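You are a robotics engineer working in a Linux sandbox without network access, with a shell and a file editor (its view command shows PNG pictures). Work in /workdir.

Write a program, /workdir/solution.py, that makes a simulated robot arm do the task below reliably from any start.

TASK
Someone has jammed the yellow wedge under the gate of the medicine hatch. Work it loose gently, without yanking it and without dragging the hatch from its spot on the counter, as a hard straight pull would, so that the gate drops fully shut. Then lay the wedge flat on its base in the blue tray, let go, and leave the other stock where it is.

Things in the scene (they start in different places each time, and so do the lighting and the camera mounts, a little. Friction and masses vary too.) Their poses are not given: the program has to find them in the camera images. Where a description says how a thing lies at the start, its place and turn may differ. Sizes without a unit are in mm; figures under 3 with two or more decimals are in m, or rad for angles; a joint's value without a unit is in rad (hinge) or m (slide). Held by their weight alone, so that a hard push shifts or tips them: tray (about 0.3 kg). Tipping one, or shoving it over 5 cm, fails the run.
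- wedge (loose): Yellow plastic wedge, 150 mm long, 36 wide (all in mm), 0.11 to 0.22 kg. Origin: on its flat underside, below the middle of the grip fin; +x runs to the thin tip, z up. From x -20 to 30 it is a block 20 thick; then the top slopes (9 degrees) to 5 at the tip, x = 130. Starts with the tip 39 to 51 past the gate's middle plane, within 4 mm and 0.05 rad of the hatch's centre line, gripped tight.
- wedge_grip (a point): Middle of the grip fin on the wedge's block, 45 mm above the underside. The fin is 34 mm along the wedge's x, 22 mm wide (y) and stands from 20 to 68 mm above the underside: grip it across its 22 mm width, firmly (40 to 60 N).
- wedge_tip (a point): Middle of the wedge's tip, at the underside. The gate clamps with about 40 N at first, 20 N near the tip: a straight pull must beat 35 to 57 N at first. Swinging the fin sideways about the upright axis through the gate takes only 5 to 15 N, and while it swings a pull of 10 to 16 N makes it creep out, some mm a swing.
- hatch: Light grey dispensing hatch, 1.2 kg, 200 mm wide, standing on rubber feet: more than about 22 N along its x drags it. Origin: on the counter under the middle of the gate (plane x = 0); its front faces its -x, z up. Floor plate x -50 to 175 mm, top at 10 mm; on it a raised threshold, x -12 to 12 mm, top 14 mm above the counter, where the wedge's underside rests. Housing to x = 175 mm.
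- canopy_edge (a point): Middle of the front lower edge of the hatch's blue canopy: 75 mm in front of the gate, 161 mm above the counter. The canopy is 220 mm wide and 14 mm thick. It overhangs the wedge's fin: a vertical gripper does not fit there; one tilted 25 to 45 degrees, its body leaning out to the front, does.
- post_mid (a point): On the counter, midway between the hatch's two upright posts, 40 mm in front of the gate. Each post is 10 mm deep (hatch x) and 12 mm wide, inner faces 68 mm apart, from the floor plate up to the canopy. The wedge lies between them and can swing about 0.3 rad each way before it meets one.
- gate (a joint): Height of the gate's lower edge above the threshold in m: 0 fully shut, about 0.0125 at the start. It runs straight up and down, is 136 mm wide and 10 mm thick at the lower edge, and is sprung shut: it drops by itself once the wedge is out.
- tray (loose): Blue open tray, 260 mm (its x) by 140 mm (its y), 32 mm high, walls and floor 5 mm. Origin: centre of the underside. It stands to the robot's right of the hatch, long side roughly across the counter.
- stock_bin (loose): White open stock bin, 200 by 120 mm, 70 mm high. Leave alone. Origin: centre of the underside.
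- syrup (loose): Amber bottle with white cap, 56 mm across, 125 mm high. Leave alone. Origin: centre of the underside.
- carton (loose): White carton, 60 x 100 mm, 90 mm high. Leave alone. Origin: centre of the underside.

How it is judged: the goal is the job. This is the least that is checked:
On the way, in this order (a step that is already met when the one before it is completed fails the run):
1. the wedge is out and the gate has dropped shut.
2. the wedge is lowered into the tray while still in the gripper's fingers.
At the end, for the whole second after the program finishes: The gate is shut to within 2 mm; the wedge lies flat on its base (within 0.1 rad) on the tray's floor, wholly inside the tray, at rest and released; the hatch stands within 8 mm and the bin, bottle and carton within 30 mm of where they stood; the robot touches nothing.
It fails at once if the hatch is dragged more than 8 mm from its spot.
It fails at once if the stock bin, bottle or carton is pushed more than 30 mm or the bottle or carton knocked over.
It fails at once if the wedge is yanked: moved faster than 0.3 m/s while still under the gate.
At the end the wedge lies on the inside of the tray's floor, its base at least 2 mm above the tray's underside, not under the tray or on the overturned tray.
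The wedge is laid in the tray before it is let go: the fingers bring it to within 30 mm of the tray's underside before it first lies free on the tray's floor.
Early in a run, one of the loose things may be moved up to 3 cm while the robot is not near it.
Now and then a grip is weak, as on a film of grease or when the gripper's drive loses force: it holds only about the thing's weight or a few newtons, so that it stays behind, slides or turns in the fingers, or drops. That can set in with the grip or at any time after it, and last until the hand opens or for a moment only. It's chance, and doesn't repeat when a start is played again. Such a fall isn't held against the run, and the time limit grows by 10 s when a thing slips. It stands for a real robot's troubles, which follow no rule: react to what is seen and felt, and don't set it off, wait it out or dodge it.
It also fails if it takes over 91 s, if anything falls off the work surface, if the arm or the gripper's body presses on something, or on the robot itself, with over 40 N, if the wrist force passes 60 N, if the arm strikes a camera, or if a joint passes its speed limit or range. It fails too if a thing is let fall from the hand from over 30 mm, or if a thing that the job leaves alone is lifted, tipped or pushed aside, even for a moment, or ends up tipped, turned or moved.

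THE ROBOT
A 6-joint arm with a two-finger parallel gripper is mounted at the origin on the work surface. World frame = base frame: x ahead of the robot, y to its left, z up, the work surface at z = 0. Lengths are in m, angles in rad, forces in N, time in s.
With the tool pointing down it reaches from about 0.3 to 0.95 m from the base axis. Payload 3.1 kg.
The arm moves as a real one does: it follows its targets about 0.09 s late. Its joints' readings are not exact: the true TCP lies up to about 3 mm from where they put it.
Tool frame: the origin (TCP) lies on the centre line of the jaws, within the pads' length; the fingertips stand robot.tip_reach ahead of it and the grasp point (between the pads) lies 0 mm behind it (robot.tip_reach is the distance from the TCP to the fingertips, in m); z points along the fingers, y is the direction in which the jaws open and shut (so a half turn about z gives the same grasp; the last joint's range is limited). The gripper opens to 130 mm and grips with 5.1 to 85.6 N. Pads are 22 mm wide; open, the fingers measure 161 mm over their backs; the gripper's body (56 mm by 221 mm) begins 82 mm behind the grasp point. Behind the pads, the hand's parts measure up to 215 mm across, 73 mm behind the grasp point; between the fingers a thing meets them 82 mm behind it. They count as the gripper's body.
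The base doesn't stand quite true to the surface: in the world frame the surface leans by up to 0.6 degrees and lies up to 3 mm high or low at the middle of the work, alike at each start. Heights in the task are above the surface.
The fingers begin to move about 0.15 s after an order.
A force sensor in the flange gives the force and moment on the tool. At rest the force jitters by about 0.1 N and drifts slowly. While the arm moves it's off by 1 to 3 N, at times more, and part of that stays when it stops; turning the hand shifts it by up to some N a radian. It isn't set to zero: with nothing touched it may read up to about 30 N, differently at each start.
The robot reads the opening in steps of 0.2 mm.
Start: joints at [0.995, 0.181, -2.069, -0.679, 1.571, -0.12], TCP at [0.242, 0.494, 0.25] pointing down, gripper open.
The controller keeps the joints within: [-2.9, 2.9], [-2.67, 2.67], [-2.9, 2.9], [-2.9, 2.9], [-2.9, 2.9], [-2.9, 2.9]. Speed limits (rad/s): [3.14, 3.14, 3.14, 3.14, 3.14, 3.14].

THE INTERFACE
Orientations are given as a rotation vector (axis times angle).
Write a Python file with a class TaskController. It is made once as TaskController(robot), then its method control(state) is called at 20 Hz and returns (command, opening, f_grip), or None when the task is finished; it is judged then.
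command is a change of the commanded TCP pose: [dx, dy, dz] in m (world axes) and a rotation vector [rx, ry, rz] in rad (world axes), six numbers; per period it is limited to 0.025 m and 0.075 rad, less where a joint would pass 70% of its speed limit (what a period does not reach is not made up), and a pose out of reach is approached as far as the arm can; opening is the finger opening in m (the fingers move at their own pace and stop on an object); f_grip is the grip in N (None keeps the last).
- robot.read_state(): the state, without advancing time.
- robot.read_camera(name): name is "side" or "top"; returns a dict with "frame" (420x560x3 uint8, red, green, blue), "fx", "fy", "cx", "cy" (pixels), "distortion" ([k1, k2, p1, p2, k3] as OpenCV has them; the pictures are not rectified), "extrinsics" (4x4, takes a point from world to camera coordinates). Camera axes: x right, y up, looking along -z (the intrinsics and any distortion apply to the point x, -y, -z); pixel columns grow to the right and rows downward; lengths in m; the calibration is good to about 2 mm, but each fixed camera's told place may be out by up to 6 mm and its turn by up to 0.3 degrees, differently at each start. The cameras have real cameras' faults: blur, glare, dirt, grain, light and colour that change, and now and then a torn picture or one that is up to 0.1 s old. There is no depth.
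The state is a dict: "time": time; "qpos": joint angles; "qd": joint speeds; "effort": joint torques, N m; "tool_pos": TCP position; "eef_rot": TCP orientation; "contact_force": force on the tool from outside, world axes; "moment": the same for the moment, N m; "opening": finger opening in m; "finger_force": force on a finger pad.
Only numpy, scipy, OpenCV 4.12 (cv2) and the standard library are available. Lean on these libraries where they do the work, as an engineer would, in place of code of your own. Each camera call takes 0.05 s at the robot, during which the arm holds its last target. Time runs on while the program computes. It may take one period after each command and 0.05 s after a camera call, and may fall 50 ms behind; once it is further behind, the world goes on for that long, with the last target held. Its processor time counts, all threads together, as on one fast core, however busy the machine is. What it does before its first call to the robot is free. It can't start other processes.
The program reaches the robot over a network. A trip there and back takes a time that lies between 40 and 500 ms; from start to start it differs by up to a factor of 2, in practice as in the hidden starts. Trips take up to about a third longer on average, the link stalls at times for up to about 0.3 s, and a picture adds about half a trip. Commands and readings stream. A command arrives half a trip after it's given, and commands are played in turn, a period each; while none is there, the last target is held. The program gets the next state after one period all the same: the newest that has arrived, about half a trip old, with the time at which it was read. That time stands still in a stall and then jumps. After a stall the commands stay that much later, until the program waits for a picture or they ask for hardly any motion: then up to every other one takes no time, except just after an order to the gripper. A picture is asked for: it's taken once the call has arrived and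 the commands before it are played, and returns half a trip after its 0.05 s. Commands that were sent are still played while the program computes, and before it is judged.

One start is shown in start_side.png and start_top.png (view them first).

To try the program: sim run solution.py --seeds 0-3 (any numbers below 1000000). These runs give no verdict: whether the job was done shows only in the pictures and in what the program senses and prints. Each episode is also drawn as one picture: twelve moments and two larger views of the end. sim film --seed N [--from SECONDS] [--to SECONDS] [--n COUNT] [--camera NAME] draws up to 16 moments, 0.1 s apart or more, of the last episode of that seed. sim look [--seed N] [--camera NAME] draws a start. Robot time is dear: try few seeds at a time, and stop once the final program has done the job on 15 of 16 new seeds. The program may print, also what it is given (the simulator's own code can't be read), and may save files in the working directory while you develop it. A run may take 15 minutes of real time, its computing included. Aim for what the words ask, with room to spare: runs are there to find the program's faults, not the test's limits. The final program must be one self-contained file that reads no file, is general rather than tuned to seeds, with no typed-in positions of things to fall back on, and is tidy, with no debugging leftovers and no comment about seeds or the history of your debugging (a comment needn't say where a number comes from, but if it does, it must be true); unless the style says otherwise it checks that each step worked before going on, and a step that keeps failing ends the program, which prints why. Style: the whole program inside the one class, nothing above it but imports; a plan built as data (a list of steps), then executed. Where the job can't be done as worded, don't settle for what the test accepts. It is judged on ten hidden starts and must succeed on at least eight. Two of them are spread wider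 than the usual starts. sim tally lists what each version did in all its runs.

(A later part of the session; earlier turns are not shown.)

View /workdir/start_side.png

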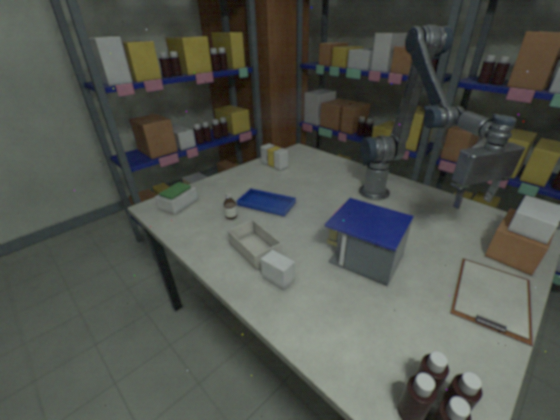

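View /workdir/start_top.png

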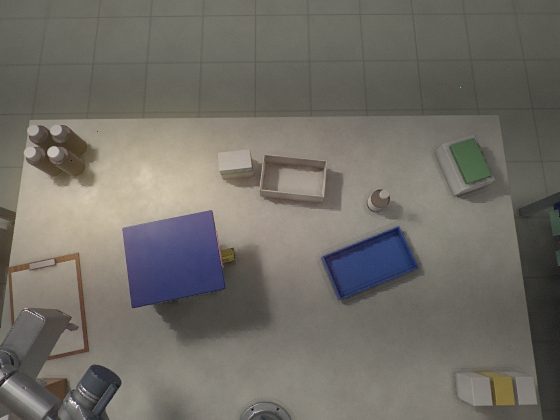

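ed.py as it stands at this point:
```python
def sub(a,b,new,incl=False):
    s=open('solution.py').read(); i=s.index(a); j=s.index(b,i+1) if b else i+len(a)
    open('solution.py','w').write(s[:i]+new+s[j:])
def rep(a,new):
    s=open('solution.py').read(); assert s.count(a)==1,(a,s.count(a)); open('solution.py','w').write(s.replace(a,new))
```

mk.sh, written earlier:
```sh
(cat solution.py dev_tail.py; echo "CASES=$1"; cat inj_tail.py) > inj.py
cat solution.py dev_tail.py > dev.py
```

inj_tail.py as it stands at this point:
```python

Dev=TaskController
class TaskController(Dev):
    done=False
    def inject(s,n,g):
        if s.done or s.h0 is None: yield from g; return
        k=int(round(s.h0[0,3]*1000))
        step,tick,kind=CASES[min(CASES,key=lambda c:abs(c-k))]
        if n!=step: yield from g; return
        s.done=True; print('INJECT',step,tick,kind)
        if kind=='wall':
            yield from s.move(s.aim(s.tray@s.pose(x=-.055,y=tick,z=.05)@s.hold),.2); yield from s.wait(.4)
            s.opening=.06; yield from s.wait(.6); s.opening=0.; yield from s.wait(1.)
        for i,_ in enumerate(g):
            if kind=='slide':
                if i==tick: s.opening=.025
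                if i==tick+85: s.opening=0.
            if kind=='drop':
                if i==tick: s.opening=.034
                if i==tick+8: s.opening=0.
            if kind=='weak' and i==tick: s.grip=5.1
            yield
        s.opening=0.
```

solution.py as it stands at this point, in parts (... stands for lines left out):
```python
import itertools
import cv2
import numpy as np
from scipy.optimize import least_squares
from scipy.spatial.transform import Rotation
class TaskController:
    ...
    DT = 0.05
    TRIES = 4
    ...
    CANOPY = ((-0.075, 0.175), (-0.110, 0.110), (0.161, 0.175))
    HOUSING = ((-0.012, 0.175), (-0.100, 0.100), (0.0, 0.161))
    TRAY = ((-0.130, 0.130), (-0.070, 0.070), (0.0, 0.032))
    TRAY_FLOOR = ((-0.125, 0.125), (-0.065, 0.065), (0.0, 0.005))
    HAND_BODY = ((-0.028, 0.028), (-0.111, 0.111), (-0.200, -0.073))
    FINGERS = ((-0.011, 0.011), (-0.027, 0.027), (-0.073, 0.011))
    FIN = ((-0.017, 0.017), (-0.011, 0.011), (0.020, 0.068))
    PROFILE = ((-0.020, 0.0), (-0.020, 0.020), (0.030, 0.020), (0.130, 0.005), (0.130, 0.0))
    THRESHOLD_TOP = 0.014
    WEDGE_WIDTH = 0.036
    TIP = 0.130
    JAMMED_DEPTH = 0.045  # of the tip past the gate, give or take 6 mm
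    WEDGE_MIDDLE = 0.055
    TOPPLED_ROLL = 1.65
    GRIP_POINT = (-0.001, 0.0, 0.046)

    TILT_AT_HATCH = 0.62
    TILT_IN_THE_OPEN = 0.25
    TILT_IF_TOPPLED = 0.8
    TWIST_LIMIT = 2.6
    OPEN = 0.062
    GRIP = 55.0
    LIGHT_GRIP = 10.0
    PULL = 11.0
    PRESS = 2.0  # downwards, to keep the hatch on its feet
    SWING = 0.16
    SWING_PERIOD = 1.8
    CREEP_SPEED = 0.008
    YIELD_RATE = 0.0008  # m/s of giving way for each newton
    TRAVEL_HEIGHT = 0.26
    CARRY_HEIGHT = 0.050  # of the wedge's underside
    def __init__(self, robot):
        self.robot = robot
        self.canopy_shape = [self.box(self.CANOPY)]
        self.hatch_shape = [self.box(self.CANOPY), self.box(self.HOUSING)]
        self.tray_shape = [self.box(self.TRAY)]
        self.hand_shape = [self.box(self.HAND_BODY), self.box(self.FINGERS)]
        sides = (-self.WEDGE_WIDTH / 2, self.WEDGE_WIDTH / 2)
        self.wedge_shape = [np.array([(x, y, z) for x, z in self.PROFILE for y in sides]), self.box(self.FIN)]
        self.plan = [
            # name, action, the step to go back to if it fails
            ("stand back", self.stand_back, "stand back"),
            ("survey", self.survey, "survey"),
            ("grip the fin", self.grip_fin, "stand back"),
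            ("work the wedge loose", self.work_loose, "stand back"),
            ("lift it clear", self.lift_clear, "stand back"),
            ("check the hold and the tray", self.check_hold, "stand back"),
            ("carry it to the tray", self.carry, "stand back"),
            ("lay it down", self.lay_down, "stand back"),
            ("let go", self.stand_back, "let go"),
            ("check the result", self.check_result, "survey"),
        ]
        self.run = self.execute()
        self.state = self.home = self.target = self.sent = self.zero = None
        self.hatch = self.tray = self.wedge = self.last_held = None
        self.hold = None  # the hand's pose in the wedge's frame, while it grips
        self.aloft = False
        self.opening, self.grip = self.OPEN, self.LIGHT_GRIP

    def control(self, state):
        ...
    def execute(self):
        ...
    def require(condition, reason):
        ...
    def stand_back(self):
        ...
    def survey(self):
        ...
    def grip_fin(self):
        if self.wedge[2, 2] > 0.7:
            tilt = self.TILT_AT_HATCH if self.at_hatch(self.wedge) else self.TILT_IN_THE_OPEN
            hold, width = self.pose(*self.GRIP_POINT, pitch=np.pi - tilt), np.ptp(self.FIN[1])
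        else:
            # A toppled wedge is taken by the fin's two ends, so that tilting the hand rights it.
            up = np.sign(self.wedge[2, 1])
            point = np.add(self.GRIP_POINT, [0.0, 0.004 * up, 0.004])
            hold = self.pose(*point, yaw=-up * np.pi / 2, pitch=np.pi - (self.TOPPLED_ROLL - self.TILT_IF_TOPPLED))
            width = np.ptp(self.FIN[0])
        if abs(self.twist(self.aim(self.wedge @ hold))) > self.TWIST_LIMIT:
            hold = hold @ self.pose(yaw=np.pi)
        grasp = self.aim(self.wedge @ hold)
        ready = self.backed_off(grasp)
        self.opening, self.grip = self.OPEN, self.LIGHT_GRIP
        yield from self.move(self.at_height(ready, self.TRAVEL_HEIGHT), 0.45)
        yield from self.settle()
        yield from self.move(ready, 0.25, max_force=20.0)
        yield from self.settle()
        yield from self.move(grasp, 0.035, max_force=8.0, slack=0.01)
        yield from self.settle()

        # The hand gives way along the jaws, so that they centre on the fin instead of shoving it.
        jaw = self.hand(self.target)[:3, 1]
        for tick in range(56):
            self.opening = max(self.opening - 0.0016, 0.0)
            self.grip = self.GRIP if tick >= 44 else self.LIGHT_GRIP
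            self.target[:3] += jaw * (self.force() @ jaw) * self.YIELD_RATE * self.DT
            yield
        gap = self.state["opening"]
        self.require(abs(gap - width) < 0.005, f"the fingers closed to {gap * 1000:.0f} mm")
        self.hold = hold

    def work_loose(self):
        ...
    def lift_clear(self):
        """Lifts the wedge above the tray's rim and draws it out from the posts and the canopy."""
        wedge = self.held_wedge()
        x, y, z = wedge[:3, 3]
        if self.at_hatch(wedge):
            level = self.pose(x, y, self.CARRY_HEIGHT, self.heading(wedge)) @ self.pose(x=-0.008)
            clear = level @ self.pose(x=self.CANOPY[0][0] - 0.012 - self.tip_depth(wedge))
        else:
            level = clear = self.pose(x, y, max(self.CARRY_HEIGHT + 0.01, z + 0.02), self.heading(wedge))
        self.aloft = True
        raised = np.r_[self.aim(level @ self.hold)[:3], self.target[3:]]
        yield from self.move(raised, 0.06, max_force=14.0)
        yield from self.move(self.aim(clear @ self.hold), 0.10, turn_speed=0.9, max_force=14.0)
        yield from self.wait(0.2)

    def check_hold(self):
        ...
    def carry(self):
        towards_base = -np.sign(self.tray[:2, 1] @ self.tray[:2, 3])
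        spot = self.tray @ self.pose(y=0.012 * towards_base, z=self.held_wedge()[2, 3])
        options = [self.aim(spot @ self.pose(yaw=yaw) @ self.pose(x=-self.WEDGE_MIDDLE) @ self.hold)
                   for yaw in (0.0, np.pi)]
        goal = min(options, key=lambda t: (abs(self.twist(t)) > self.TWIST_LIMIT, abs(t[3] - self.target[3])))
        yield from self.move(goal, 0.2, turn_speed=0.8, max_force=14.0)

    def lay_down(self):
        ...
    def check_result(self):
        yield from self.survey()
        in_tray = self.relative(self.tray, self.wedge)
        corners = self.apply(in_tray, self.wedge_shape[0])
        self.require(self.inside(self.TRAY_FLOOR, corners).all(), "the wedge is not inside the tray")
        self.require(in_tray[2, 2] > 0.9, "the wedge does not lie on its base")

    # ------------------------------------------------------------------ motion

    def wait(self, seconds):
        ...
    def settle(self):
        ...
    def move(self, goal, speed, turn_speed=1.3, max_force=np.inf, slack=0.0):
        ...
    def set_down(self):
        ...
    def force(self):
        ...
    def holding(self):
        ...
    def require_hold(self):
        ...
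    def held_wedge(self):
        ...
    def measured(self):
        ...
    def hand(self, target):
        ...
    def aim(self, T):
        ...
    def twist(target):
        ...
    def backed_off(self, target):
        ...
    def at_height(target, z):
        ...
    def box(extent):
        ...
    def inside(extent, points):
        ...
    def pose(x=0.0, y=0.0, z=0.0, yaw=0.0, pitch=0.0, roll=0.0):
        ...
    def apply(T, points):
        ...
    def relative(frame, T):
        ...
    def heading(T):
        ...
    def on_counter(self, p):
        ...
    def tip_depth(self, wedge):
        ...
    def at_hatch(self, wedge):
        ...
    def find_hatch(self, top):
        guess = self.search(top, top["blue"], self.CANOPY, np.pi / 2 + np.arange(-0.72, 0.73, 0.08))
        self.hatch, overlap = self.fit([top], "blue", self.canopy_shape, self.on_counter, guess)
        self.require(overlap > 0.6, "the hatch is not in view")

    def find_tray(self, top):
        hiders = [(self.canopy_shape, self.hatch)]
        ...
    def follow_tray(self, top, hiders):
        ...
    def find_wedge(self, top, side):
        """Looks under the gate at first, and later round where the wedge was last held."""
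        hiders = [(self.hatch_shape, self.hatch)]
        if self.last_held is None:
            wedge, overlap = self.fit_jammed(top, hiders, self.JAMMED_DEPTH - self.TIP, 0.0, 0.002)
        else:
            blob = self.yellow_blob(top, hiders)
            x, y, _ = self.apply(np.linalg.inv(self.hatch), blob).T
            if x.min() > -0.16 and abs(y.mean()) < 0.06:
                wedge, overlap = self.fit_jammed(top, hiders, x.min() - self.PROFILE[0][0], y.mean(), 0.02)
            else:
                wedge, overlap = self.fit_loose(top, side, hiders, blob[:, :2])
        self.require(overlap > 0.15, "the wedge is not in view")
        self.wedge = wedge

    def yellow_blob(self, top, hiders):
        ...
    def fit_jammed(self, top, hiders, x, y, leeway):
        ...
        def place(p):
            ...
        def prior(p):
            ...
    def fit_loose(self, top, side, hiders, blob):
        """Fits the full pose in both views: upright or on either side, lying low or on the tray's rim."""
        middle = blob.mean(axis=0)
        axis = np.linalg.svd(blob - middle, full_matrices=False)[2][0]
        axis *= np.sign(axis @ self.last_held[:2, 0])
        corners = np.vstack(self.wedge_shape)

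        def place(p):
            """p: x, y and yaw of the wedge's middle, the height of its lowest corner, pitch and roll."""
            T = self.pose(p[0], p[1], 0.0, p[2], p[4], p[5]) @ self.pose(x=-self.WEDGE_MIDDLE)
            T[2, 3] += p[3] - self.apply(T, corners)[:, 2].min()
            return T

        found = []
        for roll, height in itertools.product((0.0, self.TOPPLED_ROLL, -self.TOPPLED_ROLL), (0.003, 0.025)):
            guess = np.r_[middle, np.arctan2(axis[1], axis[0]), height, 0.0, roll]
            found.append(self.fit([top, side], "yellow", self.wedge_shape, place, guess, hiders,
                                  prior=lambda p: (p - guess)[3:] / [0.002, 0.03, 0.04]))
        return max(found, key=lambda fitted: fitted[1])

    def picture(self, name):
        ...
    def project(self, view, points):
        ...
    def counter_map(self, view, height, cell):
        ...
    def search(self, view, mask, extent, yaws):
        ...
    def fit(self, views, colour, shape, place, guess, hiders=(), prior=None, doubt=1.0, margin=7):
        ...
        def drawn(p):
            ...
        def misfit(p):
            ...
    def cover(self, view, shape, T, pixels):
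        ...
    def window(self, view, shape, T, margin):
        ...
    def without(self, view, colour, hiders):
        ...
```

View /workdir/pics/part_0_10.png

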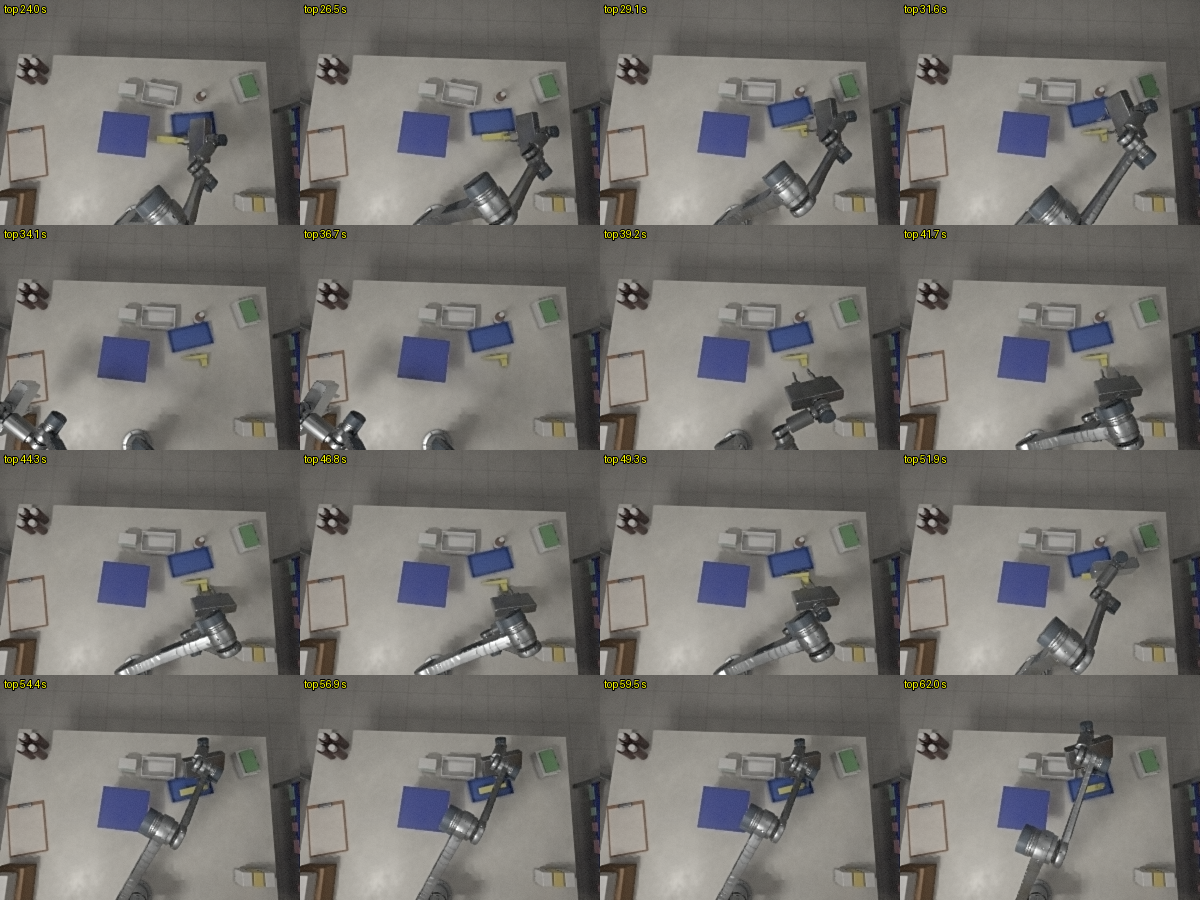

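```bash
cd /workdir; python3 - <<'E'
from ed import *
rep("TILT_IF_TOPPLED = 0.8","TILT_IF_TOPPLED = 0.95")
rep("TOPPLED_ROLL = 1.65","TOPPLED_ROLL = 1.6")
sub("        towards_base =","        options =",'''        """Brings the wedge over the tray, off centre towards the base to keep the hand from the stock."""
        offset = (0.012 + 0.025 * abs(self.hold[1, 2])) * -np.sign(self.tray[:2, 1] @ self.tray[:2, 3])
        spot = self.tray @ self.pose(y=offset, z=self.held_wedge()[2, 3])
''')
rep("self.fit_loose(top, side, hiders, blob[:, :2])","self.fit_loose(top, side, hiders, blob)")
rep('''        middle = blob.mean(axis=0)
        axis = np.linalg.svd(blob - middle, full_matrices=False)[2][0]
''','''        in_tray = self.apply(np.linalg.inv(self.tray), blob)
        on_rim = (self.inside(self.TRAY, in_tray) & ~self.inside(self.TRAY_FLOOR, in_tray)).any()
        heights = (0.003, 0.028) if on_rim else (0.003,)
        middle = blob[:, :2].mean(axis=0)
        axis = np.linalg.svd(blob[:, :2] - middle, full_matrices=False)[2][0]
''')
rep("-self.TOPPLED_ROLL), (0.003, 0.025)):","-self.TOPPLED_ROLL), heights):")
rep("[0.002, 0.03, 0.04]","[0.001, 0.03, 0.04]")
rep('''"the wedge does not lie on its base")
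''','''"the wedge does not lie on its base")
        margin = (np.transpose(self.TRAY_FLOOR[:2])[1] - np.abs(corners[:, :2])).min()
        shift = np.linalg.norm(self.hatch[:2, 3] - self.hatch_spot)
        print(f"The wedge lies {margin * 1000:.0f} mm from the nearest wall; the hatch moved {shift * 1000:.1f} mm.")
''')
rep("self.hatch = self.tray = self.wedge = self.last_held = None","self.hatch = self.hatch_spot = self.tray = self.wedge = self.last_held = None")
rep('''"the hatch is not in view")
''','''"the hatch is not in view")
        if self.hatch_spot is None:
            self.hatch_spot = self.hatch[:2, 3]
''')
s=open('inj_tail.py').read()
s=s.replace("s.opening=.06; yield from s.wait(.6); s.opening=0.; yield from s.wait(1.)","s.opening=.09; yield from s.wait(1.); s.aloft=False; raise RuntimeError('dropped')")
open('inj_tail.py','w').write(s)
E
python3 off3.py data/r_* | awk '{$1=$1};1'
sh mk.sh "{463:('carry it to the tray',.084,'wall'),438:('carry it to the tray',.064,'wall'),550:('work the wedge loose',40,'slide')}"; sed -i 's/s.opening=.025/s.opening=.05/' inj.py; sim run inj.py --seeds 8,10,13; sim tally | tail -2
```

```text
data/r_0.420.pkl check the result [ 0.36 -0.427 0.012] 1.3 [-0.05 -0.07 1. ]
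data/r_0.431.pkl survey [ 0.395 -0.119 0.002] 1.44 [0. 0.01 1. ]
data/r_0.431.pkl check the result [ 0.555 -0.337 0.006] 1.7 [-0.02 -0.02 1. ]
data/r_0.438.pkl survey [ 0.528 -0.266 0.029] 1.53 [-0.17 0.03 0.98]
data/r_0.438.pkl check the result [ 0.552 -0.465 0.015] 1.41 [-0.07 -0.06 1. ]
data/r_0.449.pkl survey [ 0.442 -0.071 0.003] 1.43 [ 0.01 -0.01 1. ]
data/r_0.449.pkl check the result [ 0.417 -0.372 0.013] 1.3 [-0.06 -0.05 1. ]
data/r_0.463.pkl check the result [ 0.385 -0.479 0.017] 1.82 [-0.09 0.04 1. ]
data/r_0.482.pkl check the result [ 0.479 -0.326 0.011] 1.65 [-0.04 -0.07 1. ]
data/r_0.497.pkl check the result [ 0.429 -0.304 0.018] 1.59 [-0.09 -0.04 1. ]
data/r_0.500.pkl check the result [ 0.381 -0.304 0.007] 1.37 [-0.03 -0.03 1. ]
data/r_0.502.pkl survey [ 0.443 -0.167 0.032] 1.18 [-0.02 0.01 1. ]
data/r_0.502.pkl check the result [ 0.36 -0.317 0.007] 1.48 [-0.02 -0.02 1. ]
data/r_0.510.pkl survey [ 0.524 -0.382 0.006] 1.32 [-0.01 -0.05 1. ]
data/r_0.510.pkl check the result [ 0.522 -0.388 0.006] 1.24 [-0.02 -0.05 1. ]
data/r_0.521.pkl check the result [ 0.548 -0.39 0.009] 1.91 [-0.03 -0.05 1. ]
data/r_0.545.pkl check the result [ 0.39 -0.294 0.01 ] 1.57 [-0.05 -0.01 1. ]
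data/r_0.552.pkl check the result [ 0.505 -0.291 0.003] 1.58 [-0. -0.03 1. ]
data/r_0.557.pkl check the result [ 0.484 -0.257 0.016] 1.43 [-0.08 -0.07 0.99]
data/r_0.559.pkl check the result [ 0.476 -0.386 0.009] 1.72 [-0.04 -0.03 1. ]
data/r_0.574.pkl check the result [ 0.411 -0.187 0.005] 1.56 [-0.01 0.03 1. ]
data/r_0.576.pkl check the result [ 0.46 -0.371 0.007] 1.56 [-0.02 -0.05 1. ]
data/r_0.613.pkl check the result [ 0.421 -0.339 0.017] 1.77 [-0.09 0.03 1. ]
seed 8: ran (75.15 s, 3.46 s of it while the program computed)
  peaks (forces smoothed over 0.04 s; joint_speed as a share of its limit): {'wrist_N': 9.21, 'joint_speed': 0.7}
  printed:
    ID 0.438 hatch [ 438  188    0 1870] tray [ 557 -417    0 1420]
    0.0 survey dhatch [0 0 0 0] dtray [0 0 0 0] w/h [-87   0  14   3] w/t [502 170  14 454] [0. 0. 1.]
    12.3 grip the fin [-87  -1  14   3]
    20.3 work the wedge loose [-145   -1   13    1]
    22.6 dtray [  5 -15   0  -3] hold (array([129.2,  -1.9,  -0. ]), 0.96)
    INJECT carry it to the tray 0.064 wall
    28.0 s: 'carry it to the tray' failed: dropped
    33.8 survey dhatch [0 0 0 0] dtray [  5  -5   0 -63] w/h [-659  104   25 -782] w/t [ -65   16   25 -268] [ 0.05  1.   -0.06]
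    39.6 s: 'grip the fin' failed: the arm did not reach its target
    44.5 survey dhatch [0 0 0 0] dtray [  5  -5   0 -63] w/h [-659  104   25 -782] w/t [ -65   16   25 -269] [ 0.05  1.   -0.06]
    50.9 s: 'grip the fin' failed: the arm did not reach its target
    55.8 survey dhatch [0 0 0 0] dtray [  5  -5   0 -63] w/h [-659  104   25 -783] w/t [ -65   16   25 -270] [ 0.05  1.   -0.06]
    62.5 s: 'grip the fin' failed: the arm did not reach its target
    67.4 survey dhatch [0 0 0 0] dtray [  5  -5   0 -63] w/h [-659  104   25 -783] w/t [ -65   16   25 -270] [ 0.05  1.   -0.06]
    73.7 s: 'grip the fin' failed: the arm did not reach its target
    Giving up: 'grip the fin' failed 4 times.
seed 10: ran (63.99 s, 1.41 s of it while the program computed)
  peaks (forces smoothed over 0.04 s; joint_speed as a share of its limit): {'wrist_N': 8.46, 'joint_speed': 0.7}
  printed:
    ID 0.463 hatch [ 463   30    0 1485] tray [ 540 -297    0 1672]
    0.0 survey dhatch [0 0 0 0] dtray [0 0 0 0] w/h [-88   0  14  -2] w/t [ 247   61   14 -188] [0. 0. 1.]
    12.2 grip the fin [-88   0  14  -2]
    20.6 work the wedge loose [-145    1   13   -2]
    22.9 dtray [-20  -5   0 -12] hold (array([128.1,   0.9,  -0. ]), 0.95)
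    INJECT carry it to the tray 0.084 wall
    26.2 s: 'carry it to the tray' failed: dropped
    31.7 survey dhatch [0 0 0 0] dtray [-20  -5   0   0] w/h [-412  -15   21  282] w/t [-54 111  21  95] [ 0.01 -1.    0.05]
    44.7 grip the fin [-412  -15   21  282]
    44.7 work the wedge loose [-412  -15   21  282]
    50.0 dtray [-20  -6   0   9] hold (array([129.9,   5.4,  -0. ]), 0.57)
    55.6 lay it down [-55  27  13   0]
    The wedge lies 16 mm from the nearest wall; the hatch moved 0.0 mm.
    61.2 check the result dhatch [0 0 0 0] dtray [-20  -5   0  -1] w/h [-398  -95   14  195] w/t [-56  29  14  10] [-0.06 -0.05  1.  ]
    61.3 s: done, the wedge lies in the tray.
seed 13: ran (64.93 s, 1.33 s of it while the program computed)
  peaks (forces smoothed over 0.04 s; joint_speed as a share of its limit): {'wrist_N': 9.61, 'joint_speed': 0.4}
  printed:
    ID 0.550 hatch [ 550  238    0 1554] tray [ 536 -406    0 1355]
    0.0 survey dhatch [0 0 0 0] dtray [0 0 0 0] w/h [-82  -1  14  -1] w/t [552 107  14 198] [0. 0. 1.]
    12.6 grip the fin [-82   2  14  -1]
    INJECT work the wedge loose 40 slide
    19.5 s: 'work the wedge loose' failed: the wedge slipped out of the fingers
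    25.4 survey dhatch [0 0 0 0] dtray [-28   0   0  -1] w/h [-104   -9   14   84] w/t [560  95  14 284] [0. 0. 1.]
    38.2 grip the fin [-104   -7   14   84]
    44.4 work the wedge loose [-148    2   12    1]
    46.7 dtray [-28   0   0   0] hold (array([129.4,  -1.7,  -0. ]), 0.95)
    55.5 lay it down [-55  12   8   0]
    The wedge lies 36 mm from the nearest wall; the hatch moved 0.1 mm.
    61.6 check the result dhatch [0 0 0 0] dtray [-28   0   0   0] w/h [-724   30   18 -197] w/t [-56  10  18   2] [-0.09 -0.08  0.99]
    61.6 s: done, the wedge lies in the tray.
seed 8 drawn, picture: /workdir/pics/film_40_8.png
seed 10 drawn, picture: /workdir/pics/film_40_10.png
seed 13 drawn, picture: /workdir/pics/film_40_13.png
3 run
version 8, inj.py: 3 runs, on seeds 8,10,13; peak wrist force 10 N, highest fall 7 mm, largest shift of a thing to be left alone 0 mm
The program as it stands hasn't run.
```

```bash
cd /workdir; python3 - <<'E'
from ed import *
rep("    TILT_IF_TOPPLED = 0.95\n","    TILT_TOWARDS_BASE = 0.95\n    TILT_AWAY_FROM_BASE = 0.5\n")
rep('''            hold = self.pose(*point, yaw=-up * np.pi / 2, pitch=np.pi - (self.TOPPLED_ROLL - self.TILT_IF_TOPPLED))
''','''            fin_outwards = self.wedge[:2, 2] @ self.wedge[:2, 3] > 0
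            tilt = self.TILT_AWAY_FROM_BASE if fin_outwards else self.TILT_TOWARDS_BASE
            hold = self.pose(*point, yaw=-up * np.pi / 2, pitch=np.pi - (self.TOPPLED_ROLL - tilt))
''')
rep('''        offset = (0.012 + 0.025 * abs(self.hold[1, 2])) * -np.sign(self.tray[:2, 1] @ self.tray[:2, 3])
''','''        leans_sideways = abs(self.hold[1, 2]) > 0.3
        offset = (0.026 if leans_sideways else 0.012) * -np.sign(self.tray[:2, 1] @ self.tray[:2, 3])
''')
rep('''turn_speed=0.9, max_force=14.0)
        yield from self.wait(0.2)
''','''turn_speed=0.8, max_force=14.0)
        yield from self.settle()
''')
E
sh mk.sh "{438:('carry it to the tray',.064,'wall'),491:('lay it down',30,'drop')}"; sim run inj.py --seeds 8,1; sim tally | tail -2; cat solution.py
```

```text
seed 8: stopped at 91.01 s: out of time (91.01 s, 2.91 s of it while the program computed)
  peaks (forces smoothed over 0.04 s; joint_speed as a share of its limit): {'wrist_N': 17.04, 'joint_speed': 0.46}
  printed:
    ID 0.438 hatch [ 438  188    0 1870] tray [ 557 -417    0 1420]
    0.0 survey dhatch [0 0 0 0] dtray [0 0 0 0] w/h [-87   0  14   3] w/t [502 170  14 454] [0. 0. 1.]
    12.4 grip the fin [-87  -2  14   3]
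    20.6 work the wedge loose [-146   -1   13   -1]
    23.2 dtray [  5 -15   0  -4] hold (array([129.4,  -1.6,   0. ]), 0.96)
    INJECT carry it to the tray 0.064 wall
    28.5 s: 'carry it to the tray' failed: dropped
    34.3 survey dhatch [0 0 0 0] dtray [  5  -4   0 -68] w/h [-657  105   25 -794] w/t [ -63   17   25 -276] [ 0.05  1.   -0.06]
    43.9 s: 'grip the fin' failed: the hand met something
    50.0 survey dhatch [0 0 0 0] dtray [  4  -4   0 -68] w/h [-657  105   25 -795] w/t [ -63   17   25 -277] [ 0.05  1.   -0.06]
    59.4 s: 'grip the fin' failed: the hand met something
    65.6 survey dhatch [0 0 0 0] dtray [  4  -4   0 -69] w/h [-657  105   25 -797] w/t [ -63   17   25 -277] [ 0.05  1.   -0.06]
    75.2 s: 'grip the fin' failed: the hand met something
    81.3 survey dhatch [0 0 0 0] dtray [  4  -4   0 -69] w/h [-657  105   25 -798] w/t [ -63   17   25 -279] [ 0.05  1.   -0.06]
seed 1: ran (81.18 s, 2.22 s of it while the program computed)
  peaks (forces smoothed over 0.04 s; joint_speed as a share of its limit): {'wrist_N': 16.29, 'joint_speed': 0.36}
  printed:
    ID 0.491 hatch [ 491  111    0 1971] tray [ 486 -210    0 1514]
    0.0 survey dhatch [0 0 0 0] dtray [0 0 0 0] w/h [-86   2  14 -19] w/t [243 -23  14 437] [0. 0. 1.]
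    11.8 grip the fin [-86   1  14 -19]
    19.9 work the wedge loose [-145   -1   13    0]
    22.3 dtray [ -9 -23   0   0] hold (array([130.3,   3.5,   0. ]), 0.92)
    INJECT lay it down 30 drop
    27.2 s: 'lay it down' failed: the wedge rests above the tray's floor
    32.9 survey dhatch [0 0 0 0] dtray [ -9 -24   0   1] w/h [-361  157    8 -443] w/t [-63  18   8  12] [-0.03 -0.02  1.  ]
    45.4 grip the fin [-360  158    8 -442]
    45.4 work the wedge loose [-360  158    8 -442]
    46.4 s: 'lift it clear' failed: the wedge slipped out of the fingers
    51.8 survey dhatch [0 0 0 0] dtray [ -9 -24   0   1] w/h [-359  164    9 -431] w/t [-65  26   9  24] [-0.04  0.01  1.  ]
    64.2 grip the fin [-360  164    9 -432]
    64.2 work the wedge loose [-360  164    9 -432]
    66.2 dtray [ -9 -24   0   0] hold (array([129.1,   1.8,   0. ]), 0.93)
    72.5 lay it down [-55  12   8   0]
    The wedge lies 28 mm from the nearest wall; the hatch moved 0.0 mm.
    78.2 check the result dhatch [0 0 0 0] dtray [ -9 -24   0   1] w/h [-355  154    8 -449] w/t [-57  18   8   6] [-0.03  0.    1.  ]
    78.2 s: done, the wedge lies in the tray.
seed 1 drawn, picture: /workdir/pics/film_42_1.png
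seed 8 drawn, picture: /workdir/pics/film_42_8.png
2 run
version 9, inj.py: 2 runs, on seeds 1,8; peak wrist force 17 N, highest fall 12 mm, largest shift of a thing to be left alone 0 mm
The program as it stands hasn't run.
import itertools

import cv2
import numpy as np
from scipy.optimize import least_squares
from scipy.spatial.transform import Rotation


class TaskController:
    """Wiggles the wedge out from under the hatch's gate and lays it in the tray.

    The plan is a list of steps. Each step is a generator that yields once a control period and
    raises RuntimeError if its check fails; the plan then goes back to the step named with it.
    Poses of things are 4x4 matrices. The hand's target is [x, y, z, yaw, tilt]: its jaws stay
    level, and the fingers point down, tilted towards the direction yaw.
    """

    DT = 0.05
    TRIES = 4

    # Shapes in their own frames, as (x, y, z) ranges; PROFILE is the wedge's body in x and z.
    CANOPY = ((-0.075, 0.175), (-0.110, 0.110), (0.161, 0.175))
    HOUSING = ((-0.012, 0.175), (-0.100, 0.100), (0.0, 0.161))
    TRAY = ((-0.130, 0.130), (-0.070, 0.070), (0.0, 0.032))
    TRAY_FLOOR = ((-0.125, 0.125), (-0.065, 0.065), (0.0, 0.005))
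    HAND_BODY = ((-0.028, 0.028), (-0.111, 0.111), (-0.200, -0.073))
    FINGERS = ((-0.011, 0.011), (-0.027, 0.027), (-0.073, 0.011))
    FIN = ((-0.017, 0.017), (-0.011, 0.011), (0.020, 0.068))
    PROFILE = ((-0.020, 0.0), (-0.020, 0.020), (0.030, 0.020), (0.130, 0.005), (0.130, 0.0))
    THRESHOLD_TOP = 0.014
    WEDGE_WIDTH = 0.036
    TIP = 0.130
    JAMMED_DEPTH = 0.045  # of the tip past the gate, give or take 6 mm
    WEDGE_MIDDLE = 0.055
    TOPPLED_ROLL = 1.6
    GRIP_POINT = (-0.001, 0.0, 0.046)

    TILT_AT_HATCH = 0.62
    TILT_IN_THE_OPEN = 0.25
    TILT_TOWARDS_BASE = 0.95
    TILT_AWAY_FROM_BASE = 0.5
    TWIST_LIMIT = 2.6
    OPEN = 0.062
    GRIP = 55.0
    LIGHT_GRIP = 10.0
    PULL = 11.0
    PRESS = 2.0  # downwards, to keep the hatch on its feet
    SWING = 0.16
    SWING_PERIOD = 1.8
    CREEP_SPEED = 0.008
    YIELD_RATE = 0.0008  # m/s of giving way for each newton
    TRAVEL_HEIGHT = 0.26
    CARRY_HEIGHT = 0.050  # of the wedge's underside

    def __init__(self, robot):
        self.robot = robot
        self.canopy_shape = [self.box(self.CANOPY)]
        self.hatch_shape = [self.box(self.CANOPY), self.box(self.HOUSING)]
        self.tray_shape = [self.box(self.TRAY)]
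        self.hand_shape = [self.box(self.HAND_BODY), self.box(self.FINGERS)]
        sides = (-self.WEDGE_WIDTH / 2, self.WEDGE_WIDTH / 2)
        self.wedge_shape = [np.array([(x, y, z) for x, z in self.PROFILE for y in sides]), self.box(self.FIN)]
        self.plan = [
            # name, action, the step to go back to if it fails
            ("stand back", self.stand_back, "stand back"),
            ("survey", self.survey, "survey"),
            ("grip the fin", self.grip_fin, "stand back"),
            ("work the wedge loose", self.work_loose, "stand back"),
            ("lift it clear", self.lift_clear, "stand back"),
            ("check the hold and the tray", self.check_hold, "stand back"),
            ("carry it to the tray", self.carry, "stand back"),
            ("lay it down", self.lay_down, "stand back"),
            ("let go", self.stand_back, "let go"),
            ("check the result", self.check_result, "survey"),
        ]
        self.run = self.execute()
        self.state = self.home = self.target = self.sent = self.zero = None
        self.hatch = self.hatch_spot = self.tray = self.wedge = self.last_held = None
        self.hold = None  # the hand's pose in the wedge's frame, while it grips
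        self.aloft = False
        self.opening, self.grip = self.OPEN, self.LIGHT_GRIP

    def control(self, state):
        self.state = state
        if self.home is None:
            self.sent, self.zero = self.measured(), state["contact_force"].copy()
            self.home = self.aim(self.sent)
            self.target = self.home.copy()
        if next(self.run, "finished") == "finished":
            return None
        wanted = self.hand(self.target)
        shift = wanted[:3, 3] - self.sent[:3, 3]
        turn = Rotation.from_matrix(wanted[:3, :3] @ self.sent[:3, :3].T).as_rotvec()
        excess = max(1.0, np.linalg.norm(shift) / 0.024, np.linalg.norm(turn) / 0.07)
        shift, turn = shift / excess, turn / excess
        self.sent[:3, 3] += shift
        self.sent[:3, :3] = Rotation.from_rotvec(turn).as_matrix() @ self.sent[:3, :3]
        return np.r_[shift, turn], self.opening, self.grip

    def execute(self):
        names = [name for name, _, _ in self.plan]
        failures = dict.fromkeys(names, 0)
        index = 0
        while index < len(self.plan):
            name, action, fallback = self.plan[index]
            try:
                yield from action()
                index += 1
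            except RuntimeError as reason:
                failures[name] += 1
                print(f"{self.state['time']:.1f} s: '{name}' failed: {reason}")
                if failures[name] >= self.TRIES:
                    print(f"Giving up: '{name}' failed {self.TRIES} times.")
                    return
                index = names.index(fallback)
        print(f"{self.state['time']:.1f} s: done, the wedge lies in the tray.")

    @staticmethod
    def require(condition, reason):
        if not condition:
            raise RuntimeError(reason)

    # ------------------------------------------------------------------- steps

    def stand_back(self):
        """Sets down what is held, lets go and leaves the cameras a clear view."""
        if self.aloft and self.holding():
            yield from self.set_down()
        if self.hold is not None:
            self.last_held = self.held_wedge()
        self.hold, self.aloft = None, False
        if np.allclose(self.target, self.home):
            return
        self.opening = self.OPEN
        yield from self.wait(0.7)
        self.require(self.state["opening"] > self.OPEN - 0.01, "the fingers did not open")
        if self.target[2] < self.TRAVEL_HEIGHT - 0.1:
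            yield from self.move(self.backed_off(self.target), 0.12)
        yield from self.move(self.at_height(self.target, self.TRAVEL_HEIGHT), 0.3)
        yield from self.move(self.home, 0.45)
        yield from self.wait(0.2)

    def survey(self):
        yield
        top, side = self.picture("top"), self.picture("side")
        self.find_hatch(top)
        self.find_tray(top)
        self.find_wedge(top, side)

    def grip_fin(self):
        if self.wedge[2, 2] > 0.7:
            tilt = self.TILT_AT_HATCH if self.at_hatch(self.wedge) else self.TILT_IN_THE_OPEN
            hold, width = self.pose(*self.GRIP_POINT, pitch=np.pi - tilt), np.ptp(self.FIN[1])
        else:
            # A toppled wedge is taken by the fin's two ends, so that tilting the hand rights it.
            up = np.sign(self.wedge[2, 1])
            point = np.add(self.GRIP_POINT, [0.0, 0.004 * up, 0.004])
            fin_outwards = self.wedge[:2, 2] @ self.wedge[:2, 3] > 0
            tilt = self.TILT_AWAY_FROM_BASE if fin_outwards else self.TILT_TOWARDS_BASE
            hold = self.pose(*point, yaw=-up * np.pi / 2, pitch=np.pi - (self.TOPPLED_ROLL - tilt))
            width = np.ptp(self.FIN[0])
        if abs(self.twist(self.aim(self.wedge @ hold))) > self.TWIST_LIMIT:
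            hold = hold @ self.pose(yaw=np.pi)
        grasp = self.aim(self.wedge @ hold)
        ready = self.backed_off(grasp)
        self.opening, self.grip = self.OPEN, self.LIGHT_GRIP
        yield from self.move(self.at_height(ready, self.TRAVEL_HEIGHT), 0.45)
        yield from self.settle()
        yield from self.move(ready, 0.25, max_force=20.0)
        yield from self.settle()
        yield from self.move(grasp, 0.035, max_force=8.0, slack=0.01)
        yield from self.settle()

        # The hand gives way along the jaws, so that they centre on the fin instead of shoving it.
        jaw = self.hand(self.target)[:3, 1]
        for tick in range(56):
            self.opening = max(self.opening - 0.0016, 0.0)
            self.grip = self.GRIP if tick >= 44 else self.LIGHT_GRIP
            self.target[:3] += jaw * (self.force() @ jaw) * self.YIELD_RATE * self.DT
            yield
        gap = self.state["opening"]
        self.require(abs(gap - width) < 0.005, f"the fingers closed to {gap * 1000:.0f} mm")
        self.hold = hold

    def work_loose(self):
        """Swings the wedge about the gate under a light pull until its tip is out."""
        start = self.relative(self.hatch, self.wedge)
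        if not self.at_hatch(self.wedge) or self.tip_depth(self.wedge) < -0.02:
            return
        reach = -start[0, 3] / start[0, 0]
        gripped = self.hand(self.target) @ np.linalg.inv(self.hold)
        pivot = gripped @ self.pose(x=reach, yaw=-self.heading(start))
        bias, amplitude, phase, pull = self.heading(start), 0.0, 0.0, 0.0
        give = np.zeros(3)
        for _ in range(round(30.0 / self.DT)):
            self.require_hold()
            depth = self.TIP - reach + give[0]
            angle = bias + amplitude * np.sin(phase)
            force = self.force() @ (pivot @ self.pose(yaw=angle))[:3, :3]
            self.require(np.linalg.norm(force) < 25.0, "the wedge is blocked")
            pull += 0.3 * (force[0] - pull)
            stuck = depth > -0.003 or pull > 4.5
            if depth < -0.015 and not stuck and amplitude == 0.0:
                return
            amplitude = np.clip(amplitude + (0.2 if stuck else -0.15) * self.DT, 0.0, self.SWING)
            phase += 2 * np.pi * self.DT / self.SWING_PERIOD
            bias *= 0.96
            speed = self.YIELD_RATE * np.array([force[0] - self.PULL, 0.3 * force[1], 0.4 * (force[2] - self.PRESS)])
            give += np.clip(speed, -self.CREEP_SPEED, 2 * self.CREEP_SPEED) * self.DT
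            wedge = pivot @ self.pose(0.0, give[1], give[2], angle) @ self.pose(x=give[0] - reach)
            self.target = self.aim(wedge @ self.hold)
            yield
        raise RuntimeError("the wedge does not come out")

    def lift_clear(self):
        """Lifts the wedge above the tray's rim and draws it out from the posts and the canopy."""
        wedge = self.held_wedge()
        x, y, z = wedge[:3, 3]
        if self.at_hatch(wedge):
            level = self.pose(x, y, self.CARRY_HEIGHT, self.heading(wedge)) @ self.pose(x=-0.008)
            clear = level @ self.pose(x=self.CANOPY[0][0] - 0.012 - self.tip_depth(wedge))
        else:
            level = clear = self.pose(x, y, max(self.CARRY_HEIGHT + 0.01, z + 0.02), self.heading(wedge))
        self.aloft = True
        raised = np.r_[self.aim(level @ self.hold)[:3], self.target[3:]]
        yield from self.move(raised, 0.06, max_force=14.0)
        yield from self.move(self.aim(clear @ self.hold), 0.10, turn_speed=0.8, max_force=14.0)
        yield from self.settle()

    def check_hold(self):
        """Looks whether the wedge has slid or turned in the fingers, and where the tray is now."""
        yield
        top = self.picture("top")
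        wedge = self.held_wedge()
        hiders = [(self.hatch_shape, self.hatch), (self.hand_shape, self.hand(self.target))]
        seen, overlap = self.fit([top], "yellow", self.wedge_shape,
                                 lambda p: wedge @ self.pose(p[0], p[1], 0.0, p[2]), np.zeros(3), hiders)
        tip = self.apply(self.relative(wedge, seen), [self.TIP, 0.0, 0.0])
        self.follow_tray(top, hiders + [(self.wedge_shape, seen)])
        self.require_hold()
        self.require(overlap < 0.3 or abs(tip[0] - self.TIP) < 0.012, "the wedge has moved in the fingers")

    def carry(self):
        """Brings the wedge over the tray, off centre towards the base to keep the hand from the stock."""
        leans_sideways = abs(self.hold[1, 2]) > 0.3
        offset = (0.026 if leans_sideways else 0.012) * -np.sign(self.tray[:2, 1] @ self.tray[:2, 3])
        spot = self.tray @ self.pose(y=offset, z=self.held_wedge()[2, 3])
        options = [self.aim(spot @ self.pose(yaw=yaw) @ self.pose(x=-self.WEDGE_MIDDLE) @ self.hold)
< truncated lines 293-324 >
...     yield
        reached = self.measured()
        self.require(np.linalg.norm(reached[:3, 3] - self.target[:3]) < 0.02, "the arm did not reach its target")
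        self.sent = reached
        self.zero = self.state["contact_force"].copy()
        yield from self.wait(0.15)

    def move(self, goal, speed, turn_speed=1.3, max_force=np.inf, slack=0.0):
        """Eased straight move with the given peak speeds.

        It fails if the wedge is lost, or if the hand meets something further than slack from the goal."""
        start = self.target.copy()
        change = goal - start
        duration = 1.5 * max(np.linalg.norm(change[:3]) / speed, np.linalg.norm(change[3:]) / turn_speed, 0.2)
        for share in np.linspace(0, 1, int(duration / self.DT) + 2)[1:]:
            if self.hold is not None:
                self.require_hold()
            if np.linalg.norm(self.force()) > max_force:
                self.target[:3] = self.state["tool_pos"]
                self.require(np.linalg.norm(goal[:3] - self.target[:3]) < slack, "the hand met something")
                return
            self.target = start + change * share ** 2 * (3 - 2 * share)
            yield

    def set_down(self):
        """Lowers the wedge until it bears on something; if that is its tip, it turns flat in a lighter grip."""
        yield from self.wait(0.4)
        rest = self.state["contact_force"][2]
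        pressed = 0
        while pressed < 12 and self.holding():
            height = self.held_wedge()[2, 3]
            if height < -0.015:
                break
            push = self.state["contact_force"][2] - rest
            if push > 4.0:
                pressed += 1
                self.grip = self.LIGHT_GRIP
                self.target[2] += self.YIELD_RATE * max(push - 10.0, 0.0) * self.DT
            else:
                pressed = 0
                self.target[2] -= (0.014 if height > 0.014 else 0.006) * self.DT
            yield
        self.aloft = False

    def force(self):
        return self.state["contact_force"] - self.zero

    def holding(self):
        return self.state["opening"] > 0.015

    def require_hold(self):
        self.require(self.holding(), "the wedge slipped out of the fingers")

    def held_wedge(self):
        return self.hand(self.target) @ np.linalg.inv(self.hold)

    def measured(self):
        T = self.pose(*self.state["tool_pos"])
        T[:3, :3] = Rotation.from_rotvec(self.state["eef_rot"]).as_matrix()
        return T

    def hand(self, target):
        return self.pose(*target[:4], pitch=np.pi - target[4])

    def aim(self, T):
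        """The target nearest a hand pose, its yaw unwrapped to suit the last joint's range."""
        azimuth = np.arctan2(T[1, 3], T[0, 3])
        yaw = azimuth + (np.arctan2(-T[0, 1], T[1, 1]) - azimuth) % (2 * np.pi)
        tilt = np.arctan2(T[:2, 2] @ [np.cos(yaw), np.sin(yaw)], -T[2, 2])
        return np.r_[T[:3, 3], yaw, tilt]

    @staticmethod
    def twist(target):
        """Roughly how far a target turns the last joint from the middle of its range."""
        return target[3] - np.arctan2(target[1], target[0]) - np.pi

    def backed_off(self, target):
        return np.r_[target[:3] - 0.065 * self.hand(target)[:3, 2], target[3:]]

    @staticmethod
    def at_height(target, z):
        return np.r_[target[:2], z, target[3:]]

    # ---------------------------------------------------------------- geometry

    @staticmethod
    def box(extent):
        return np.array(list(itertools.product(*extent)))

    @staticmethod
    def inside(extent, points):
        low, high = np.transpose(extent[:2])
        return ((points[..., :2] > low) & (points[..., :2] < high)).all(axis=-1)

    @staticmethod
    def pose(x=0.0, y=0.0, z=0.0, yaw=0.0, pitch=0.0, roll=0.0):
        T = np.eye(4)
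        T[:3, :3] = Rotation.from_euler("ZYX", [yaw, pitch, roll]).as_matrix()
        T[:3, 3] = x, y, z
        return T

    @staticmethod
    def apply(T, points):
        return np.asarray(points) @ T[:3, :3].T + T[:3, 3]

    @staticmethod
    def relative(frame, T):
        return np.linalg.inv(frame) @ T

    @staticmethod
    def heading(T):
        return np.arctan2(T[1, 0], T[0, 0])

    def on_counter(self, p):
        return self.pose(p[0], p[1], 0.0, p[2])

    def tip_depth(self, wedge):
        """How far the wedge's tip is past the gate's middle plane."""
        return self.apply(self.relative(self.hatch, wedge), [self.TIP, 0.0, 0.0])[0]

    def at_hatch(self, wedge):
        """Whether the wedge's tip is under the canopy."""
        tip = self.apply(self.relative(self.hatch, wedge), [self.TIP, 0.0, 0.0])
        return bool(self.inside(self.CANOPY, tip))

    # ------------------------------------------------------------------ vision

    def find_hatch(self, top):
        guess = self.search(top, top["blue"], self.CANOPY, np.pi / 2 + np.arange(-0.72, 0.73, 0.08))
        self.hatch, overlap = self.fit([top], "blue", self.canopy_shape, self.on_counter, guess)
        self.require(overlap > 0.6, "the hatch is not in view")
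        if self.hatch_spot is None:
            self.hatch_spot = self.hatch[:2, 3]

    def find_tray(self, top):
        hiders = [(self.canopy_shape, self.hatch)]
        mask = self.without(top, "blue", hiders)
        guess = self.search(top, mask, self.TRAY, np.pi / 2 + np.arange(-0.9, 0.91, 0.1))
        self.tray, overlap = self.fit([top], "blue", self.tray_shape, self.on_counter, guess, hiders)
        self.require(overlap > 0.5, "the tray is not in view")

    def follow_tray(self, top, hiders):
        """Updates the tray's pose from a picture in which the arm may hide part of it."""
        before = self.tray
        self.tray, _ = self.fit([top], "blue", self.tray_shape, lambda p: before @ self.on_counter(p), np.zeros(3),
                                hiders, prior=lambda p: p / [0.015, 0.015, 0.1], doubt=0.25, margin=14)

    def find_wedge(self, top, side):
        """Looks under the gate at first, and later round where the wedge was last held."""
        hiders = [(self.hatch_shape, self.hatch)]
        if self.last_held is None:
            wedge, overlap = self.fit_jammed(top, hiders, self.JAMMED_DEPTH - self.TIP, 0.0, 0.002)
        else:
            blob = self.yellow_blob(top, hiders)
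            x, y, _ = self.apply(np.linalg.inv(self.hatch), blob).T
            if x.min() > -0.16 and abs(y.mean()) < 0.06:
                wedge, overlap = self.fit_jammed(top, hiders, x.min() - self.PROFILE[0][0], y.mean(), 0.02)
            else:
                wedge, overlap = self.fit_loose(top, side, hiders, blob)
        self.require(overlap > 0.15, "the wedge is not in view")
        self.wedge = wedge

    def yellow_blob(self, top, hiders):
        """Points of the yellow patch that is largest and nearest to where the wedge was last held."""
        height = 0.03
        grid, pixels = self.counter_map(top, height, 0.003)
        chart = cv2.remap(self.without(top, "yellow", hiders), pixels, None, cv2.INTER_LINEAR)
        solid = cv2.morphologyEx((chart > 0.6).astype(np.uint8), cv2.MORPH_OPEN, np.ones((4, 4), np.uint8))
        count, labels = cv2.connectedComponents(solid)
        self.require(count > 1, "nothing yellow is in view")
        expected = self.apply(self.last_held, [self.WEDGE_MIDDLE, 0.0, 0.0])[:2]
        nearness = np.exp(-((grid - expected) ** 2).sum(axis=2) / 0.15 ** 2)
        blob = grid[labels == 1 + np.argmax(np.bincount(labels.ravel(), nearness.ravel())[1:])]
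        return np.c_[blob, np.full(len(blob), height)]

    def fit_jammed(self, top, hiders, x, y, leeway):
        """Fits the wedge on the threshold, from a guess of its x and y in the hatch's frame."""
        def place(p):
            return self.hatch @ self.pose(p[0], p[1], self.THRESHOLD_TOP, p[2])

        def prior(p):
            off_centre = p[1] - p[0] * np.tan(p[2])
            return [(p[0] - x) / leeway, p[1] / (2 * leeway), off_centre / 0.003, p[2] / 0.06]

        return self.fit([top], "yellow", self.wedge_shape, place, np.array([x, y, 0.0]), hiders, prior)

    def fit_loose(self, top, side, hiders, blob):
        """Fits the full pose in both views: upright or on either side, lying low or on the tray's rim."""
        in_tray = self.apply(np.linalg.inv(self.tray), blob)
        on_rim = (self.inside(self.TRAY, in_tray) & ~self.inside(self.TRAY_FLOOR, in_tray)).any()
        heights = (0.003, 0.028) if on_rim else (0.003,)
        middle = blob[:, :2].mean(axis=0)
        axis = np.linalg.svd(blob[:, :2] - middle, full_matrices=False)[2][0]
        axis *= np.sign(axis @ self.last_held[:2, 0])
        corners = np.vstack(self.wedge_shape)

        def place(p):
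            """p: x, y and yaw of the wedge's middle, the height of its lowest corner, pitch and roll."""
            T = self.pose(p[0], p[1], 0.0, p[2], p[4], p[5]) @ self.pose(x=-self.WEDGE_MIDDLE)
            T[2, 3] += p[3] - self.apply(T, corners)[:, 2].min()
            return T

        found = []
        for roll, height in itertools.product((0.0, self.TOPPLED_ROLL, -self.TOPPLED_ROLL), heights):
            guess = np.r_[middle, np.arctan2(axis[1], axis[0]), height, 0.0, roll]
            found.append(self.fit([top, side], "yellow", self.wedge_shape, place, guess, hiders,
                                  prior=lambda p: (p - guess)[3:] / [0.001, 0.03, 0.04]))
        return max(found, key=lambda fitted: fitted[1])

    def picture(self, name):
        """The median of three frames, with soft masks of what is blue and what is yellow."""
        shots = [self.robot.read_camera(name) for _ in range(3)]
        view = dict(shots[-1])
        view["K"] = np.array([[view["fx"], 0, view["cx"]], [0, view["fy"], view["cy"]], [0, 0, 1]])
        image = np.median([shot["frame"] for shot in shots], axis=0).astype(np.float32)
        image = cv2.GaussianBlur(image, (0, 0), 0.6)
        counter = cv2.remap(image, self.counter_map(view, 0.0, 0.03)[1], None, cv2.INTER_NEAREST)
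        image /= np.median(counter, axis=(0, 1)) + 1.0
        red, green, blue = cv2.split(image)
        for colour, excess in (("blue", blue - np.maximum(red, green)), ("yellow", np.minimum(red, green) - blue)):
            chroma = excess / (image.max(axis=2) + 0.1)
            nearby = np.clip(cv2.dilate(chroma, np.ones((5, 5))), 0.13, 0.4)
            view[colour] = np.clip((chroma / nearby - 0.2) / 0.5, 0, 1)
        return view

    def project(self, view, points):
        local = self.apply(view["extrinsics"], points) * [1, -1, -1]
        pixels, _ = cv2.projectPoints(local, np.zeros(3), np.zeros(3), view["K"], view["distortion"])
        return pixels.reshape(-1, 2)

    def counter_map(self, view, height, cell):
        """A grid of x, y over the arm's workspace at some height, and its pixels in the view."""
        grid = np.mgrid[0.1:0.9:cell, -0.7:0.65:cell].transpose(1, 2, 0)
        points = np.c_[grid.reshape(-1, 2), np.full(grid[..., 0].size, height)]
        return grid, self.project(view, points).reshape(grid.shape).astype(np.float32)

    def search(self, view, mask, extent, yaws):
        """Coarse x, y and yaw of a box, by matching its top face on a map of the counter."""
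        cell = 0.006
        grid, pixels = self.counter_map(view, extent[2][1], cell)
        chart = cv2.remap(mask, pixels, None, cv2.INTER_LINEAR)
        offsets = np.mgrid[-38:39, -38:39].transpose(1, 2, 0) * cell
        centre, half = np.mean(extent[:2], axis=1), np.ptp(extent[:2], axis=1) / 2
        found = []
        for yaw in yaws:
            outside = (np.abs(offsets @ self.pose(yaw=yaw)[:2, :2] - centre) - half).max(axis=2)
            kernel = np.select([outside < 0, outside < 0.025], [1.0, -1.0]).astype(np.float32)
            _, score, _, spot = cv2.minMaxLoc(cv2.filter2D(chart, -1, kernel, borderType=cv2.BORDER_CONSTANT))
            found.append((score, *grid[spot[::-1]], yaw))
        return np.array(max(found)[1:])

    def fit(self, views, colour, shape, place, guess, hiders=(), prior=None, doubt=1.0, margin=7):
        """Fits the silhouette of a shape, posed by place([x, y, yaw, ...]), to a colour mask.

        Pixels behind the hiders are left out; doubt weighs the pixels where the colour is missing.
        Returns the pose and the overlap (0 to 1) of silhouette and mask."""
        samples = []
        for view in views:
            pixels = self.window(view, shape, place(guess), margin)
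            for hider, T in hiders:
                pixels = pixels[self.cover(view, hider, T, pixels) == 0]
            samples.append((view, pixels, view[colour][pixels[:, 1], pixels[:, 0]]))
        seen = np.concatenate([mask for _, _, mask in samples])
        if len(seen) == 0:
            return place(guess), 0.0

        def drawn(p):
            T = place(p)
            return np.concatenate([self.cover(view, shape, T, pixels) for view, pixels, _ in samples])

        def misfit(p):
            error = drawn(p) - seen
            return np.r_[np.where(error > 0, doubt * error, error), prior(p) if prior else []]

        scale = np.array([0.003, 0.003, 0.03, 0.003, 0.03, 0.03])[:len(guess)]
        step = least_squares(lambda d: misfit(guess + d * scale), np.zeros(len(guess)),
                             max_nfev=20, ftol=1e-3, xtol=1e-3).x
        best = guess + step * scale
        model = drawn(best)
        return place(best), np.minimum(model, seen).sum() / (np.maximum(model, seen).sum() + 1.0)

    def cover(self, view, shape, T, pixels):
        """How far each pixel is covered (0 to 1) by a shape made of convex parts."""
        outside = np.full(len(pixels), np.inf)
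        for part in shape:
            corners = self.project(view, self.apply(T, part))
            hull = corners[cv2.convexHull(corners.astype(np.float32), returnPoints=False)[:, 0]]
            edges = np.roll(hull, -1, axis=0) - hull
            normals = edges[:, ::-1] * [1, -1] / (np.linalg.norm(edges, axis=1)[:, None] + 1e-9)
            distance = (normals @ pixels.T - (normals * hull).sum(axis=1)[:, None]).max(axis=0)
            outside = np.minimum(outside, distance)
        return np.clip(0.5 - outside / 2.0, 0, 1)

    def window(self, view, shape, T, margin):
        """The pixels of the bounding box round a shape."""
        corners = self.project(view, self.apply(T, np.vstack(shape)))
        size = np.array(view["frame"].shape[1::-1])
        low = np.clip(corners.min(axis=0) - margin, 0, size - 2).astype(int)
        high = np.clip(corners.max(axis=0) + margin, low + 1, size).astype(int)
        return np.mgrid[low[0]:high[0], low[1]:high[1]].reshape(2, -1).T

    def without(self, view, colour, hiders):
        mask = view[colour].copy()
        for shape, T in hiders:
            pixels = self.window(view, shape, T, 3)
            u, v = pixels[self.cover(view, shape, T, pixels) > 0].T
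            mask[v, u] = 0
        return mask
```

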